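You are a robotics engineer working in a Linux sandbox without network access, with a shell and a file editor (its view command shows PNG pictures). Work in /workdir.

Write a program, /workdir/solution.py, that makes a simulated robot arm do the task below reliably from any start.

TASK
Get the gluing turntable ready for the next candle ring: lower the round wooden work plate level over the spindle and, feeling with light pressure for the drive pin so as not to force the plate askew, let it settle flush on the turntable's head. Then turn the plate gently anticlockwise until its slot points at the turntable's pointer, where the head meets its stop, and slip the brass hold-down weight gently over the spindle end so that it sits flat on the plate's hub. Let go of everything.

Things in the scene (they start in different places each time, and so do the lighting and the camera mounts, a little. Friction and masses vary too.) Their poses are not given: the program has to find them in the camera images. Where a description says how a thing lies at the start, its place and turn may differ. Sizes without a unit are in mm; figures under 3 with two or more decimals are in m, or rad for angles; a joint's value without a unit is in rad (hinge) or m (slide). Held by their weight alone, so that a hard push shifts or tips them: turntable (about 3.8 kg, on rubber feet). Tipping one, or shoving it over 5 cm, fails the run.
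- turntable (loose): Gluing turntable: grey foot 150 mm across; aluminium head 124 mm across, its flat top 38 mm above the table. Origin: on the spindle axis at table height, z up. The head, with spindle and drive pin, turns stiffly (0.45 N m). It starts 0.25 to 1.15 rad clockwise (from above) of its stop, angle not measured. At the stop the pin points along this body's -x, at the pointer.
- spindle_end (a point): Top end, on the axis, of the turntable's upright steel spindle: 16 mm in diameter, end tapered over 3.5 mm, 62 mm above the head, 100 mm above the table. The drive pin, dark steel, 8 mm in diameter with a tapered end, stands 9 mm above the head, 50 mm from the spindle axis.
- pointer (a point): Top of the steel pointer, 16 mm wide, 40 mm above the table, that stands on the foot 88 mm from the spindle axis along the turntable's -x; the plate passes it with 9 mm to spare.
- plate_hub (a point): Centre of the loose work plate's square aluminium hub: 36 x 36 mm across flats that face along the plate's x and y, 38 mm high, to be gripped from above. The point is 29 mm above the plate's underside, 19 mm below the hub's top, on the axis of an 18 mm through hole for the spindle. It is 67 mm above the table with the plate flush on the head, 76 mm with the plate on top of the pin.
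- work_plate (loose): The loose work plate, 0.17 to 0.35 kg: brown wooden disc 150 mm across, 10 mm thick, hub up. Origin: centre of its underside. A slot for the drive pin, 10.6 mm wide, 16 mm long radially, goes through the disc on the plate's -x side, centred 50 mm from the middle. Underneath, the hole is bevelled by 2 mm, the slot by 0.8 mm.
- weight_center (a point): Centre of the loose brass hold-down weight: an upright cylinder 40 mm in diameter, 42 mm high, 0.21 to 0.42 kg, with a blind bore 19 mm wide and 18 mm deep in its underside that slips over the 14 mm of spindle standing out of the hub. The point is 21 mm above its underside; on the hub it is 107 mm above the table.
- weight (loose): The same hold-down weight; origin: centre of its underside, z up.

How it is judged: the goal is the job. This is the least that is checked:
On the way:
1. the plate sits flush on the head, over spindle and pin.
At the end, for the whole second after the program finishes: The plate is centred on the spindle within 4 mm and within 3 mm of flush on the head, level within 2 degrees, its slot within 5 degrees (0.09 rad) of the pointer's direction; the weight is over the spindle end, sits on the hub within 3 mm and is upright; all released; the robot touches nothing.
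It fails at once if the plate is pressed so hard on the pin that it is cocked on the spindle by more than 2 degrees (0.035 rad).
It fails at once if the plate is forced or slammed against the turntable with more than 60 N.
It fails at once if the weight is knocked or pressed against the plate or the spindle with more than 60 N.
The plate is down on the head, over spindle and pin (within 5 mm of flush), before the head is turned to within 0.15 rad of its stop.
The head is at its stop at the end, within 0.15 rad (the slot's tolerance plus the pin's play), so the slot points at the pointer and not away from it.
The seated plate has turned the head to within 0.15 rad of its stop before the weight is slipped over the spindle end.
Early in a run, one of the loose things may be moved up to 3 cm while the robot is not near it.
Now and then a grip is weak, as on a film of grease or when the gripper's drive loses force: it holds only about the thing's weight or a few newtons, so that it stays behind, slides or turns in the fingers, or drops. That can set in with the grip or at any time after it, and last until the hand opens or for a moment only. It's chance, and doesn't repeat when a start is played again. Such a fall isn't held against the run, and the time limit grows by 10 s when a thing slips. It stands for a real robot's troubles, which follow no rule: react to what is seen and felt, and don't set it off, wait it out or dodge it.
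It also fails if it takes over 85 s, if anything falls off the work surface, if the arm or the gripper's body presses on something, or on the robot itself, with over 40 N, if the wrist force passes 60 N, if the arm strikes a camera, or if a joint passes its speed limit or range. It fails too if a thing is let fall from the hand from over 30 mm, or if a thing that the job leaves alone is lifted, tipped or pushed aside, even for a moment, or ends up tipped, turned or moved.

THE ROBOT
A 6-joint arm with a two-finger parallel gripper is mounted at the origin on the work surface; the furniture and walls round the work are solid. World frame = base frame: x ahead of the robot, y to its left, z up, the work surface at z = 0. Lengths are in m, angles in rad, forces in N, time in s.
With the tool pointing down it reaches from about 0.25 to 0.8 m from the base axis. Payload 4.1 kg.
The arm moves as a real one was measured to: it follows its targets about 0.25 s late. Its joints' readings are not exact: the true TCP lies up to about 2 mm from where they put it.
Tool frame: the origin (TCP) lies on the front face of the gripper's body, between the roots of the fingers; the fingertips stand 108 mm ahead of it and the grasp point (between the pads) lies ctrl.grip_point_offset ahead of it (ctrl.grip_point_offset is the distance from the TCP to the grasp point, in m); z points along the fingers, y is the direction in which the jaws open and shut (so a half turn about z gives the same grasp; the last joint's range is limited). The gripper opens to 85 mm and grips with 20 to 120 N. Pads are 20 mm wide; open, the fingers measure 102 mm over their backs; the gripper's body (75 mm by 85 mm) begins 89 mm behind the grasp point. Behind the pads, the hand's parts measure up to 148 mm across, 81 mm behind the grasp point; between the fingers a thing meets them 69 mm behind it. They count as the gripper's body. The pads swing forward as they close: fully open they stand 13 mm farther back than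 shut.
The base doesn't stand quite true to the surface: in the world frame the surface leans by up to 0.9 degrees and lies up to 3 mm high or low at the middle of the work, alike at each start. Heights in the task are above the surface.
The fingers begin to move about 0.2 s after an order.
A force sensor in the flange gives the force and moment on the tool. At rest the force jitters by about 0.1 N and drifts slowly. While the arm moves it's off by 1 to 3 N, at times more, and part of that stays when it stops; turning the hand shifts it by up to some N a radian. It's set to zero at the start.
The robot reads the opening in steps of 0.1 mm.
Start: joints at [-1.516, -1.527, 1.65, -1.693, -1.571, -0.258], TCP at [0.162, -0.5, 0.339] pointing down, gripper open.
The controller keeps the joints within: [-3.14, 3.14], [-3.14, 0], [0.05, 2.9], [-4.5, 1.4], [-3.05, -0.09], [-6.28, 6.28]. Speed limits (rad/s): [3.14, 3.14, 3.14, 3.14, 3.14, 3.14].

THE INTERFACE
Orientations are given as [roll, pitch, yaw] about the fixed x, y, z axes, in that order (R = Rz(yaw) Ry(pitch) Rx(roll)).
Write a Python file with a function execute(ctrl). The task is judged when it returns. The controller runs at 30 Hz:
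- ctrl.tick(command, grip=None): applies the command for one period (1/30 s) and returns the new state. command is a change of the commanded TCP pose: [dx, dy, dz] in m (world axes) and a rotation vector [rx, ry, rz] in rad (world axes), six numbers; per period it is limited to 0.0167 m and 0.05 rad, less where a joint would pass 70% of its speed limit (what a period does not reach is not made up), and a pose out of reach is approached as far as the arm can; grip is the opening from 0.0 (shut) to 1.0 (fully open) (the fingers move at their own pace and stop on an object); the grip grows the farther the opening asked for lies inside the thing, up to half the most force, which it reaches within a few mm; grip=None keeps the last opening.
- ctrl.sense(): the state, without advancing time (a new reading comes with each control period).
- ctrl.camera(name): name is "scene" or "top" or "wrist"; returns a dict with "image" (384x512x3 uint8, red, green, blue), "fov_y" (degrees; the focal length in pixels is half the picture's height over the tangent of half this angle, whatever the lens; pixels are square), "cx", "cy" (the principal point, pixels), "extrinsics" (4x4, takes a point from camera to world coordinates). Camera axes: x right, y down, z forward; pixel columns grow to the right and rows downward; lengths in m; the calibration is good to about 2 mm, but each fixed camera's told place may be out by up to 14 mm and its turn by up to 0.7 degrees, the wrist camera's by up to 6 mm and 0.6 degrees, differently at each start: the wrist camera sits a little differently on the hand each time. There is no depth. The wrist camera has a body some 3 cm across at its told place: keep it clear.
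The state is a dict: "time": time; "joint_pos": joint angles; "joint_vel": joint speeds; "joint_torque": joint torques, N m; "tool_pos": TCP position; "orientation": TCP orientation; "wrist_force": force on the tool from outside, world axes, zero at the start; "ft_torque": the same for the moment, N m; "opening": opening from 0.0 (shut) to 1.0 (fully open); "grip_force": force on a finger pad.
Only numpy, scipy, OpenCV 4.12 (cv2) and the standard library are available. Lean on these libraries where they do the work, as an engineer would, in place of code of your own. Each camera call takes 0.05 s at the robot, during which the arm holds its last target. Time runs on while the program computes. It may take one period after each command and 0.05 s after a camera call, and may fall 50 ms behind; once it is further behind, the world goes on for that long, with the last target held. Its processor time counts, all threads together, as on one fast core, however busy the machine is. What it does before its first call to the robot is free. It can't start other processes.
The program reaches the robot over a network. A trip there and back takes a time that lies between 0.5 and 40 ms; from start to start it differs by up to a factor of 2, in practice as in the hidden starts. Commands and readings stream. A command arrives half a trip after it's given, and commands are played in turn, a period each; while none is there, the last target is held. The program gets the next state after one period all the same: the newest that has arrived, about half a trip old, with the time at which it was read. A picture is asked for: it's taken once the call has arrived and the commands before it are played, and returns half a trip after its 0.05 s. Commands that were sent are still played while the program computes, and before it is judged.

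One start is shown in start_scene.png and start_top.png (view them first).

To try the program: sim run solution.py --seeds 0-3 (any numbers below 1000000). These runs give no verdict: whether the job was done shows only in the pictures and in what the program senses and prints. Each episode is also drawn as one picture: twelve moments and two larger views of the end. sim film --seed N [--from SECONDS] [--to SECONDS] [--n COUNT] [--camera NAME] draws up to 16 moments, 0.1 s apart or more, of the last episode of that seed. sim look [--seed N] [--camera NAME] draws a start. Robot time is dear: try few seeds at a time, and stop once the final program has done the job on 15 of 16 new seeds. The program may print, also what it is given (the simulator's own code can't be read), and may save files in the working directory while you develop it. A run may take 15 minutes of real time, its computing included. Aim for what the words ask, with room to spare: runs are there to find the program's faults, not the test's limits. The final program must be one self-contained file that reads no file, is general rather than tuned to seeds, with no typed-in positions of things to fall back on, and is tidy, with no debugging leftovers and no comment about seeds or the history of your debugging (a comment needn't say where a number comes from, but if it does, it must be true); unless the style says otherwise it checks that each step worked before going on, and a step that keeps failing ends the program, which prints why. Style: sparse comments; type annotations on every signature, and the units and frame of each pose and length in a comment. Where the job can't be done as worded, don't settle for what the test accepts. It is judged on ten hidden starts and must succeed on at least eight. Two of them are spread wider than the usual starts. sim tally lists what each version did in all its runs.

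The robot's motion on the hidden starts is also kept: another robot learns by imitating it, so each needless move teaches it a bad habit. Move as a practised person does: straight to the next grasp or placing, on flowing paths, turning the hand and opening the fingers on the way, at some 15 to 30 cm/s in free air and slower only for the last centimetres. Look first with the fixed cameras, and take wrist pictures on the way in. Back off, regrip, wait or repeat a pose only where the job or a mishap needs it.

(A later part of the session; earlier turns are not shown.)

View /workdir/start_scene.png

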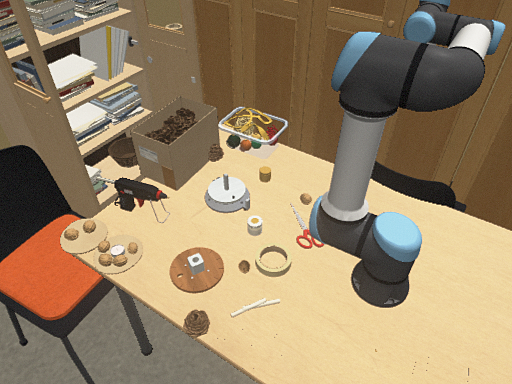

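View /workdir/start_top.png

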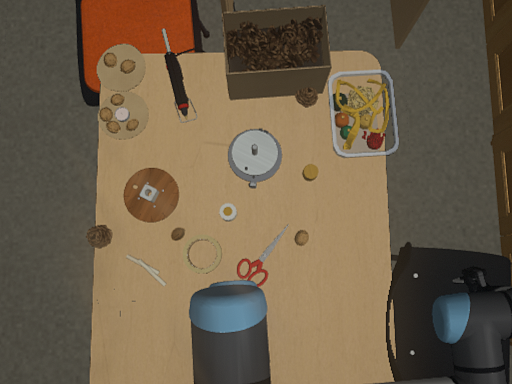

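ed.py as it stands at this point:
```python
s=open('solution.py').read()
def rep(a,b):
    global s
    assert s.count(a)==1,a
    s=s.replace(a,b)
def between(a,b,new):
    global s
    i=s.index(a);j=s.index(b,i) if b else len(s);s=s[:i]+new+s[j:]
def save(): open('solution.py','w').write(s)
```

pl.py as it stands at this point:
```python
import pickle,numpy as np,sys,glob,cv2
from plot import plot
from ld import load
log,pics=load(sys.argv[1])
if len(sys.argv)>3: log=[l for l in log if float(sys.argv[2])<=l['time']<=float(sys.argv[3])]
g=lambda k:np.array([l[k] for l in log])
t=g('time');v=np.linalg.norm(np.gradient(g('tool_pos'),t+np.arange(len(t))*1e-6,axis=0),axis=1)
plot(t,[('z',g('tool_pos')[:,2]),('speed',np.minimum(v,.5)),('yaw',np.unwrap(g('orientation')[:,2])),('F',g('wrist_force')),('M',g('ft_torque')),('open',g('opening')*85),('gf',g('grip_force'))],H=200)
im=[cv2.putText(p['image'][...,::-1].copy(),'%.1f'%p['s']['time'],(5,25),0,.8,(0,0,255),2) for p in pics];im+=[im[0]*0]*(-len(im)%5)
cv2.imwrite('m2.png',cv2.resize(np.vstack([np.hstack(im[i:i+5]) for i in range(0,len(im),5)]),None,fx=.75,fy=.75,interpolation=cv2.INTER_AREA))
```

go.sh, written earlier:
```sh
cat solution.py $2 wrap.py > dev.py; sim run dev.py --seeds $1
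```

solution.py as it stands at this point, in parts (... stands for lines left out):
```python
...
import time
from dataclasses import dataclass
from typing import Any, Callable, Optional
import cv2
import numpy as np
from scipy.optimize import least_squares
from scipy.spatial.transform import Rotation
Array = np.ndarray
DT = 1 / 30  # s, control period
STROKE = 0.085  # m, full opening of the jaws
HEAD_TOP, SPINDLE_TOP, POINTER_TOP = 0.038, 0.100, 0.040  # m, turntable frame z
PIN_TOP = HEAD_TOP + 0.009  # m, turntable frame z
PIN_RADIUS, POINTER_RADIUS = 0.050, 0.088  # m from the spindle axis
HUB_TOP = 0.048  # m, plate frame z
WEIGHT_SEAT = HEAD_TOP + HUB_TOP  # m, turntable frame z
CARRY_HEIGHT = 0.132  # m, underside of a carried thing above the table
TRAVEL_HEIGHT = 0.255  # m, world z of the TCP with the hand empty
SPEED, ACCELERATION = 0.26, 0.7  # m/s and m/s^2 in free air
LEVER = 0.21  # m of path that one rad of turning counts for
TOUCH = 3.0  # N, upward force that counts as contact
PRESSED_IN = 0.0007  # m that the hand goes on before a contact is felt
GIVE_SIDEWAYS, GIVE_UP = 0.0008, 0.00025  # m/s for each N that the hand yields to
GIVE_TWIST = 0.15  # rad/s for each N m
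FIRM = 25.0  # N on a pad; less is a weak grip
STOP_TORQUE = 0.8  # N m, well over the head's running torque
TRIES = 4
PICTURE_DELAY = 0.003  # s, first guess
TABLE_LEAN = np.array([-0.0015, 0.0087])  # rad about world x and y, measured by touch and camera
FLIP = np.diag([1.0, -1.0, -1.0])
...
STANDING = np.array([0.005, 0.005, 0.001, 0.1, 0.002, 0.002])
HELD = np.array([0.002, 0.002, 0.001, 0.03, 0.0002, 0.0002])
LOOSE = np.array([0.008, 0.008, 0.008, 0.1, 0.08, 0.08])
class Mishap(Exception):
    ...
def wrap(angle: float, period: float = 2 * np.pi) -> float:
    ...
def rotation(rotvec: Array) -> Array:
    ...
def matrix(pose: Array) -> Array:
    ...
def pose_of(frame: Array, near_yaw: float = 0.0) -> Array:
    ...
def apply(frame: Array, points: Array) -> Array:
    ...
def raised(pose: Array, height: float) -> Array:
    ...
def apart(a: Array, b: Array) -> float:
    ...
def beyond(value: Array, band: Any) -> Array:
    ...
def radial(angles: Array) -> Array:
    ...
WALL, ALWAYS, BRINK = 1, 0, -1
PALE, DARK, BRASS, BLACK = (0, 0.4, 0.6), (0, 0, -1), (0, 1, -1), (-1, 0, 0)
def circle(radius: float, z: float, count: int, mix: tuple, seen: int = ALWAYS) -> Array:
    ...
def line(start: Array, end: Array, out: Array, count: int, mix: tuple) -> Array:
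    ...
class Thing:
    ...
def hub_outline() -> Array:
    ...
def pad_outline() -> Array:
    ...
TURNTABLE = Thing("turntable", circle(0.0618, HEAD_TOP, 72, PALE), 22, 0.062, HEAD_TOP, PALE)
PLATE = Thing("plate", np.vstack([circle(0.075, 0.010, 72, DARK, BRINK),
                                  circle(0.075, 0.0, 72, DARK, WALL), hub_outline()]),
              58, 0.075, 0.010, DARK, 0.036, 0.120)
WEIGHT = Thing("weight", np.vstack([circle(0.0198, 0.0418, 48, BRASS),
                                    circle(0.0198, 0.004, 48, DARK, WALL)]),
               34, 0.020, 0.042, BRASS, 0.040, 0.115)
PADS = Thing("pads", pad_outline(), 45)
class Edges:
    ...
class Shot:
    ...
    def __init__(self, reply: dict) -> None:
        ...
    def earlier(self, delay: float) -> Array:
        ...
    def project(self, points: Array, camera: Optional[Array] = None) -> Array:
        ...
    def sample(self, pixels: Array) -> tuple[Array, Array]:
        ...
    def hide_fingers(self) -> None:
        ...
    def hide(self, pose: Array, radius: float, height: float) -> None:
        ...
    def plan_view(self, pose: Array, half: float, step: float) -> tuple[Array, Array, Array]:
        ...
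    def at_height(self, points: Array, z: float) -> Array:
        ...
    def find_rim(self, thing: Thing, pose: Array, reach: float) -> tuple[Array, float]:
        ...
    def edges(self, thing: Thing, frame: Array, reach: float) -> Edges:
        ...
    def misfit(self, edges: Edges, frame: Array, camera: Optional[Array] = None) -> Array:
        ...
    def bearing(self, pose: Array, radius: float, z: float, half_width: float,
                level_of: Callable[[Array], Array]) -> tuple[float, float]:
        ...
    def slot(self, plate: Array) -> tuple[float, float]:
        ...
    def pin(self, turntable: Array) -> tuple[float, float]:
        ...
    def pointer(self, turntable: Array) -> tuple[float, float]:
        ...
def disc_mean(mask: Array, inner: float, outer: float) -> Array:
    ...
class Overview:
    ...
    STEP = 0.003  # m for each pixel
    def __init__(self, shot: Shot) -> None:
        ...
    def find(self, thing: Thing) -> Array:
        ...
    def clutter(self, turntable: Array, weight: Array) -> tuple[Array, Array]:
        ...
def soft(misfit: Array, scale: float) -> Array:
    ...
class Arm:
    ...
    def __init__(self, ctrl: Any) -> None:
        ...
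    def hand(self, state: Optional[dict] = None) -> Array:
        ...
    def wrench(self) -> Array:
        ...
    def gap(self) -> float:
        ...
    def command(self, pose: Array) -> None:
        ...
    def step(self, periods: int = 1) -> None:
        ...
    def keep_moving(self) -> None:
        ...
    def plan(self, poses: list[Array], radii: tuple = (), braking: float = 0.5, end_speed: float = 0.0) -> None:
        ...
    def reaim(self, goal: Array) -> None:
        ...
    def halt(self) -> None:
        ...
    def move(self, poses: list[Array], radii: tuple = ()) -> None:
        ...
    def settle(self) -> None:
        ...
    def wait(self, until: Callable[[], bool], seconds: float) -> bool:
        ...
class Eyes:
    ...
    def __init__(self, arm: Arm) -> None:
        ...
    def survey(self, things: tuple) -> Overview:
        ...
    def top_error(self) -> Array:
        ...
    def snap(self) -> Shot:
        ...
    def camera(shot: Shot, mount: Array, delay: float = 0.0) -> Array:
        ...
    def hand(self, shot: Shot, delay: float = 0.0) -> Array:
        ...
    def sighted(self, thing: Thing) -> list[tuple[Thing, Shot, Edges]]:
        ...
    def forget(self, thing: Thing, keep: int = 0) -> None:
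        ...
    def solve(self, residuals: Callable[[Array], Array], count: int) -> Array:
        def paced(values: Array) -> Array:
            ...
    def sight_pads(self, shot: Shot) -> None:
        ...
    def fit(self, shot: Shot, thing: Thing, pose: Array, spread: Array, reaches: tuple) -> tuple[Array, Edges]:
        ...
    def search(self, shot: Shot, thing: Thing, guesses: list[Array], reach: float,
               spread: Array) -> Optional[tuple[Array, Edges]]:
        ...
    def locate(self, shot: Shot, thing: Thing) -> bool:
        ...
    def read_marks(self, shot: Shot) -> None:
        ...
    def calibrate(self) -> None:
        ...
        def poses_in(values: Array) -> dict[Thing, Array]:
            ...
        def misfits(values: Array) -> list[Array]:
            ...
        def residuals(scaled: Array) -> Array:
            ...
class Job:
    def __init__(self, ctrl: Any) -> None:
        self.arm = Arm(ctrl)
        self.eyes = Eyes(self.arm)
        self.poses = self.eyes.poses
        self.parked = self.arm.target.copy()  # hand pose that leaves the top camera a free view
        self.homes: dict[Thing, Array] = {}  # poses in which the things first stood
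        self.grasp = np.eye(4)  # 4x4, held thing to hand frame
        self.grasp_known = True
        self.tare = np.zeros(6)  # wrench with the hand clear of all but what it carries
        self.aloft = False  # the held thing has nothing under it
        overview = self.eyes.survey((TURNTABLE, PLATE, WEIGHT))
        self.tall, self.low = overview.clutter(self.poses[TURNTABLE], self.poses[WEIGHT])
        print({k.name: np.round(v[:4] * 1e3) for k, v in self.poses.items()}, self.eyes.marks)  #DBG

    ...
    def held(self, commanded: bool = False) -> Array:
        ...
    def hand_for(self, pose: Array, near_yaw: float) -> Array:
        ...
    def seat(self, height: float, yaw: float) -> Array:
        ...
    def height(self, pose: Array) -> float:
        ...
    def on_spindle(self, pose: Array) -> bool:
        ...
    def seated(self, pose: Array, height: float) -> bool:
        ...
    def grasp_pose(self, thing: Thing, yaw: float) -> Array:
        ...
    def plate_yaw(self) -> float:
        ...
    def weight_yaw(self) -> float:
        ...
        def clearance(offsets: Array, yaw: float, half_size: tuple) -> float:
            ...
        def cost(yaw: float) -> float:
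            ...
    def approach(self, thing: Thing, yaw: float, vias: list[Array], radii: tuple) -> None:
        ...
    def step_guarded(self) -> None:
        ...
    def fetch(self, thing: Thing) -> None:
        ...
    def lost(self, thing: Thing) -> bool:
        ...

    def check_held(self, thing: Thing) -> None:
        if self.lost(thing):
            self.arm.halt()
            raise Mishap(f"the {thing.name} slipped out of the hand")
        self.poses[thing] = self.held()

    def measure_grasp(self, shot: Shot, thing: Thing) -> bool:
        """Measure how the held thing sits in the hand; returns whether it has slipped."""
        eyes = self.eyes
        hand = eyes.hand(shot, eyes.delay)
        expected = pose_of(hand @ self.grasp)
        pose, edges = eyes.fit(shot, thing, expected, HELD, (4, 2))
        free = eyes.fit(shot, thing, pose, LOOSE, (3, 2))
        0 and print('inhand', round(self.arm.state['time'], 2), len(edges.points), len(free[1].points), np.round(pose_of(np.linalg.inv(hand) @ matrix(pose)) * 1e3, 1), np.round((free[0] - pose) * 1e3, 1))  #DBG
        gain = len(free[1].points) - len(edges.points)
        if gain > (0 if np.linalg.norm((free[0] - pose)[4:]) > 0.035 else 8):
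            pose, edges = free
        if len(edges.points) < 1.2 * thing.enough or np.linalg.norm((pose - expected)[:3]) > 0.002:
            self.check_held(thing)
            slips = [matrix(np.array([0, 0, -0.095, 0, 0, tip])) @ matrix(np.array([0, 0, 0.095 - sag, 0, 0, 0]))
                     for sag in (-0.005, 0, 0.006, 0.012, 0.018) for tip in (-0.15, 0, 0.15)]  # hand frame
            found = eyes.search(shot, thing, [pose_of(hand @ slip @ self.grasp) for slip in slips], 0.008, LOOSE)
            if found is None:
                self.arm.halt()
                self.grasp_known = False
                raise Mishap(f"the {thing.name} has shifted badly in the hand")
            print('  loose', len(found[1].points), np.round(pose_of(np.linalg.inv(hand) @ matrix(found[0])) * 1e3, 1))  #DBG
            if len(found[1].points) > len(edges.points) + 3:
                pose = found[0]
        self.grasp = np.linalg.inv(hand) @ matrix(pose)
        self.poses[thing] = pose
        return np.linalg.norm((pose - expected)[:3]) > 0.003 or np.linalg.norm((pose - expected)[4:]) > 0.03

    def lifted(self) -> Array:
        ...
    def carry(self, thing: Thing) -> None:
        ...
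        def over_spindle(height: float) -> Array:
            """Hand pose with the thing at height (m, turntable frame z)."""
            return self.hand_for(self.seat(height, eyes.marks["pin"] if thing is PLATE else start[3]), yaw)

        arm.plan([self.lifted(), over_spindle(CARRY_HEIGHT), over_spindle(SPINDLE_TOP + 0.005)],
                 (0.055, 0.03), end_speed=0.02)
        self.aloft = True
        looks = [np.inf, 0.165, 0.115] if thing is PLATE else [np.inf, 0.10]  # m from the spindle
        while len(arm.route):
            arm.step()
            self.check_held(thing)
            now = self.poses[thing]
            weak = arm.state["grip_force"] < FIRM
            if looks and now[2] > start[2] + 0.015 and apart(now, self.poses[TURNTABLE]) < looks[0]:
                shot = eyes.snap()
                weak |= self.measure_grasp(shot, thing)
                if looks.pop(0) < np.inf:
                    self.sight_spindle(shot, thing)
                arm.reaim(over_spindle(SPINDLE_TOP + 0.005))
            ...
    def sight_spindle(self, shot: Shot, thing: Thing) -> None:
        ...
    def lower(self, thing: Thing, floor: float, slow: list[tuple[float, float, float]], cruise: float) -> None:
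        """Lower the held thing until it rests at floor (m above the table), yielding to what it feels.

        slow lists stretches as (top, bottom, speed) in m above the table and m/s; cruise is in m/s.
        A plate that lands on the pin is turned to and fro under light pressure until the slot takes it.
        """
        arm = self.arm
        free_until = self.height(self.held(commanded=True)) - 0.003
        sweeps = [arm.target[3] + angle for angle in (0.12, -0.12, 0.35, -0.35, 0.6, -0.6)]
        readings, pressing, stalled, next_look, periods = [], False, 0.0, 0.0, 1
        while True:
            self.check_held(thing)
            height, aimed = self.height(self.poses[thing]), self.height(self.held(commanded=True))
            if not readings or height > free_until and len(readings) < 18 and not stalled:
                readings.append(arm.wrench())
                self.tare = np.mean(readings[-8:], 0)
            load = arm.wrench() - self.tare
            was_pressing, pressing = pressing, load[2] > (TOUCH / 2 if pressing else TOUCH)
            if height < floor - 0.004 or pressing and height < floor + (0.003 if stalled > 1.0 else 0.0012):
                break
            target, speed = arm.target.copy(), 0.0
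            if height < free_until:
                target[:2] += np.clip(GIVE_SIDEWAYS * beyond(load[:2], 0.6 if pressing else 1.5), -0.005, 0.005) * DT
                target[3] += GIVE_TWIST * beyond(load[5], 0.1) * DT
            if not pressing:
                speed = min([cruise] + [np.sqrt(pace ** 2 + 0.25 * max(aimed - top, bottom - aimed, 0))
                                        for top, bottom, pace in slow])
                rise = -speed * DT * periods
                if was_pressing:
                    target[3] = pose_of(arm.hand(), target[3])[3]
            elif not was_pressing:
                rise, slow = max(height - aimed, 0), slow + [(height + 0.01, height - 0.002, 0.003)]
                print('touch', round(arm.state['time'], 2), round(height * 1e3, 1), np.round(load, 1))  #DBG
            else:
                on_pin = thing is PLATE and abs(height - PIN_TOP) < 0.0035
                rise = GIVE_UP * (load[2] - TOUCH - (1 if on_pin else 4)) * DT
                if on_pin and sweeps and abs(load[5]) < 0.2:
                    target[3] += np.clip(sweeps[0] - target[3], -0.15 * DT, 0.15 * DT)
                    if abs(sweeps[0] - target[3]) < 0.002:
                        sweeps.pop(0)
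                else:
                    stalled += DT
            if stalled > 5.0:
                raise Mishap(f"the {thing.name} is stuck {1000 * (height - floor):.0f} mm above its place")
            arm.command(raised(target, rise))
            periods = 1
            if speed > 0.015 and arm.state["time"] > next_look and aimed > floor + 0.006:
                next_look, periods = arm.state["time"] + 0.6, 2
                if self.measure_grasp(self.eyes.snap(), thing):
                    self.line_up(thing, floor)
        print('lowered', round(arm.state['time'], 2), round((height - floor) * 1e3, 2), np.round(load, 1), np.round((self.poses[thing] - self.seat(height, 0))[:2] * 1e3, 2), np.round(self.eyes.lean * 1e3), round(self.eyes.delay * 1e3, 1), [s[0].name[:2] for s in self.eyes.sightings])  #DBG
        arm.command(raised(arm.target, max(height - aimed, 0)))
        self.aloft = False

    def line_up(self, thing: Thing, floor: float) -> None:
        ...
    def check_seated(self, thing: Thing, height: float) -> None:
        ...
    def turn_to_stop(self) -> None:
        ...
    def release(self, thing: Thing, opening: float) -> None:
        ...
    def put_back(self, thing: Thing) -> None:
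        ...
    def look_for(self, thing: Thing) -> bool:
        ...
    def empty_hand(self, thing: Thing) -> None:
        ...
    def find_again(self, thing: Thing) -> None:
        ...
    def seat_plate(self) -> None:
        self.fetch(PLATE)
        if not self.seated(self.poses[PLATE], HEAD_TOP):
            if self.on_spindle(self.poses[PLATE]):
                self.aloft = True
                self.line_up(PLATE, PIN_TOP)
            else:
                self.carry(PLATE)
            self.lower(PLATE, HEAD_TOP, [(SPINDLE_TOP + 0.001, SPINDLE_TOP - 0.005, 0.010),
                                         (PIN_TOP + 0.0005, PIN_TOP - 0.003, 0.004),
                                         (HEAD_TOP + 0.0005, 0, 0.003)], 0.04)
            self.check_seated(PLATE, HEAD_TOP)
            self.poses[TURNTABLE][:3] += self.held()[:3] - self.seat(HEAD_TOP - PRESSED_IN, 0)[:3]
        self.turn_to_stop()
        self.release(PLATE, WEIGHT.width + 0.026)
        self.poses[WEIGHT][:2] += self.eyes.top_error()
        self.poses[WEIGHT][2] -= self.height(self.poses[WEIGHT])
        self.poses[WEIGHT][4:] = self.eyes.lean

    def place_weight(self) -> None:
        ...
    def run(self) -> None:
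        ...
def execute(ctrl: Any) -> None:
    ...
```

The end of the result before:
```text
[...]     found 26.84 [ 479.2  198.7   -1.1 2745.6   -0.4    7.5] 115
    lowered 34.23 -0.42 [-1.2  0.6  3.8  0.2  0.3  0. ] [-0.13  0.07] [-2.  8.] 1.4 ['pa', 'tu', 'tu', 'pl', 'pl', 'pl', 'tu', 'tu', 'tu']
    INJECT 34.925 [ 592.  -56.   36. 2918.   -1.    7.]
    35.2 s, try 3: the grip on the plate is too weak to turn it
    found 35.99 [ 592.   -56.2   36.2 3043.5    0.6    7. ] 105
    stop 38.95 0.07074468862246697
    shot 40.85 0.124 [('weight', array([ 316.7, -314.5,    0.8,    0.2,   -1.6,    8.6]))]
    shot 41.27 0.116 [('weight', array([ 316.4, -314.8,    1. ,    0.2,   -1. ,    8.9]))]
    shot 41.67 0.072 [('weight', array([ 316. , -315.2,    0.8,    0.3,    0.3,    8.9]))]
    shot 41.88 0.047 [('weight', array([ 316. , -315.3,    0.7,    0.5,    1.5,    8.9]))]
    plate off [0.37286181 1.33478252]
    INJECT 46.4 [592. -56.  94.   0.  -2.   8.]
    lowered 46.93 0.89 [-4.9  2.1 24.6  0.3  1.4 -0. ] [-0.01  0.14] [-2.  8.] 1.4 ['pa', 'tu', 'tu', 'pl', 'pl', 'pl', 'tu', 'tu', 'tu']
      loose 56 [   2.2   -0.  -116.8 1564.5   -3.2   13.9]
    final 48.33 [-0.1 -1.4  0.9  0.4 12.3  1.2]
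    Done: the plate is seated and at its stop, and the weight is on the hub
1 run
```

```bash
cd /workdir; python3 - <<'E'
from ed import *
rep('''        self.grasp_known = True
        self.tare''','''        self.grasp_known = True
        self.jaws_seen = np.zeros(2)  # gap (m) and pad force (N) when the grasp was last measured
        self.tare''')
rep('''    def measure_grasp(''','''    def jaws_changed(self) -> bool:
        """Whether gap or pad force hint at a slip since the grasp was measured."""
        return bool((np.abs(self.jaws_seen - [self.arm.gap(), self.arm.state["grip_force"]]) > [0.00035, 3.0]).any())

    def measure_grasp(''')
rep('''        hand = eyes.hand(shot, eyes.delay)
''','''        self.jaws_seen = np.array([self.arm.gap(), self.arm.state["grip_force"]])
        hand = eyes.hand(shot, eyes.delay)
''')
rep('''            if speed > 0.015 and arm.state["time"] > next_look and aimed > floor + 0.006:
                next_look, periods = arm.state["time"] + 0.6, 2
                if self.measure_grasp(self.eyes.snap(), thing):
                    self.line_up(thing, floor)
''','''            due = speed > 0.015 and arm.state["time"] > next_look and aimed > floor + 0.006
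            if due or pressing and not was_pressing or self.jaws_changed():
                next_look, periods = arm.state["time"] + 0.6, 2
                if self.measure_grasp(self.eyes.snap(), thing):
                    self.line_up(thing, floor)
''')
rep('''                rise, slow = max(height - aimed, 0), slow + [''','''                rise = max(height - aimed, 0) + 0.00005 * (load[2] - TOUCH)
                slow = slow + [''')
rep("(HEAD_TOP + 0.0005, 0, 0.003)], 0.04)","(HEAD_TOP + 0.0005, 0, 0.003)], 0.032)")
rep('''            if looks and now[2] > start[2] + 0.015 and apart(now, self.poses[TURNTABLE]) < looks[0]:
                shot = eyes.snap()
                weak |= self.measure_grasp(shot, thing)
                if looks.pop(0) < np.inf:
                    self.sight_spindle(shot, thing)
''','''            due = looks and apart(now, self.poses[TURNTABLE]) < looks[0]
            if now[2] > start[2] + 0.015 and (due or self.jaws_changed()):
                shot = eyes.snap()
                weak |= self.measure_grasp(shot, thing)
                if due and looks.pop(0) < np.inf:
                    self.sight_spindle(shot, thing)
''')
save()
E
cat f2.py - > f3.py <<'E'
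PLAN=[(PLATE,lambda j,p:j.on_spindle(p) and j.height(p)<.066,.25,.040),
      (WEIGHT,lambda j,p:j.aloft and apart(p,j.homes[WEIGHT])>.004,.6,.05)]
E
cat f2.py - > f4.py <<'E'
PLAN=[(PLATE,lambda j,p:j.aloft and apart(p,j.poses[TURNTABLE])<.17,.6,.046)]
E
sh go.sh 107-107 f3.py | grep -v -E 'shot'; sh go.sh 108-108 f4.py | grep -v shot
```

```text
seed 107: ran (40.78 s, 2.28 s of it while the program computed)
  peaks (forces smoothed over 0.04 s; joint_speed as a share of its limit): {'wrist_N': 24.95, 'joint_speed': 0.53}
  printed:
    runs/018_874.pkl
    {'turntable': array([ 484., -163.,    0.,    0.]), 'plate': array([ 510.,  113.,    0., 1122.]), 'weight': array([ 346., -380.,    0.,    0.])} {'pin': 2.634080271774822, 'pointer': -2.975508682475912}
    INJECT 9.1167 [ 490. -149.   64. 2654.   -1.   13.]
      loose 92 [   -1.     -0.   -138.2 -3121.      2.2    -2.7]
      loose 93 [   -1.     -0.   -134.8 -3134.3     2.1    -2.8]
    lowered 11.28 -0.91 [-0.7 -0.3  3.4  0.2  0.1  0. ] [ 0.02 -0.02] [-2. 12.] 0.9 ['pa', 'tu', 'tu', 'tu', 'pl', 'pl', 'pl', 'tu', 'tu']
    stop 13.72 0.032178275790604616
    INJECT 18.0333 [ 356. -365.   86.   -0.   -0.   13.]
      loose 59 [  -0.1   -0.1 -120.7 -239.3    1.1    1.3]
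    18.9 s, try 1: the weight has shifted badly in the hand
    25.9 s, try 2: the wrist camera does not show the weight lying still
    32.6 s, try 3: the wrist camera does not show the weight lying still
    39.0 s, try 4: the wrist camera does not show the weight lying still
    Stopped: the wrist camera does not show the weight lying still
seed 107 drawn, picture: /workdir/pics/film_23_107.png
1 run
seed 108: ran (41.26 s, 1.25 s of it while the program computed)
  peaks (forces smoothed over 0.04 s; joint_speed as a share of its limit): {'wrist_N': 12.52, 'joint_speed': 0.21}
  printed:
    runs/019_897.pkl
    {'turntable': array([591., -34.,   0.,   0.]), 'plate': array([ 426.,  217.,    0., 3043.]), 'weight': array([ 418., -267.,    0.,    0.])} {'pin': 2.099925317373856, 'pointer': 3.025249498788588}
    5.6 s, try 1: the grip on the plate is weak
    found 7.66 [ 425.8  228.3   -1.  3055.4   -3.3    8.6] 113
    INJECT 9.8583 [ 490.  112.  130. 2622.   -4.    9.]
    10.6 s, try 2: the plate has shifted badly in the hand
    lowered 27.3 -0.85 [-0.9 -0.1  4.3  0.   0.4 -0. ] [-0.11  0.17] [-5.  9.] 1.2 ['pa', 'tu', 'tu', 'pl', 'pl', 'pl', 'tu', 'tu', 'tu']
    stop 31.14 0.08690321282440205
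    plate off [-0.16992897  0.34825392]
    lowered 38.55 -0.34 [-0.2 -0.3  3.4  0.1  0.2  0. ] [-0.34 -0.03] [-5.  9.] 1.2 ['pa', 'tu', 'tu', 'pl', 'pl', 'pl', 'tu', 'tu', 'tu']
    final 39.88 [-0.2 -0.   0.6  0.5  0.4  1.8]
    Done: the plate is seated and at its stop, and the weight is on the hub
seed 108 drawn, picture: /workdir/pics/film_24_108.png
1 run
```

View /workdir/pics/film_24_108.png

```bash
cd /workdir; python3 pl.py 19 4 24; cp m.png m3.png; cp m2.png m4.png; python3 pl.py 18 15 30; python3 -c "
import cv2;a=cv2.imread('m2.png');cv2.imwrite('m2.png',a[288*4:288*8])"
```

View /workdir/m3.png

View /workdir/m4.png

View /workdir/m2.png

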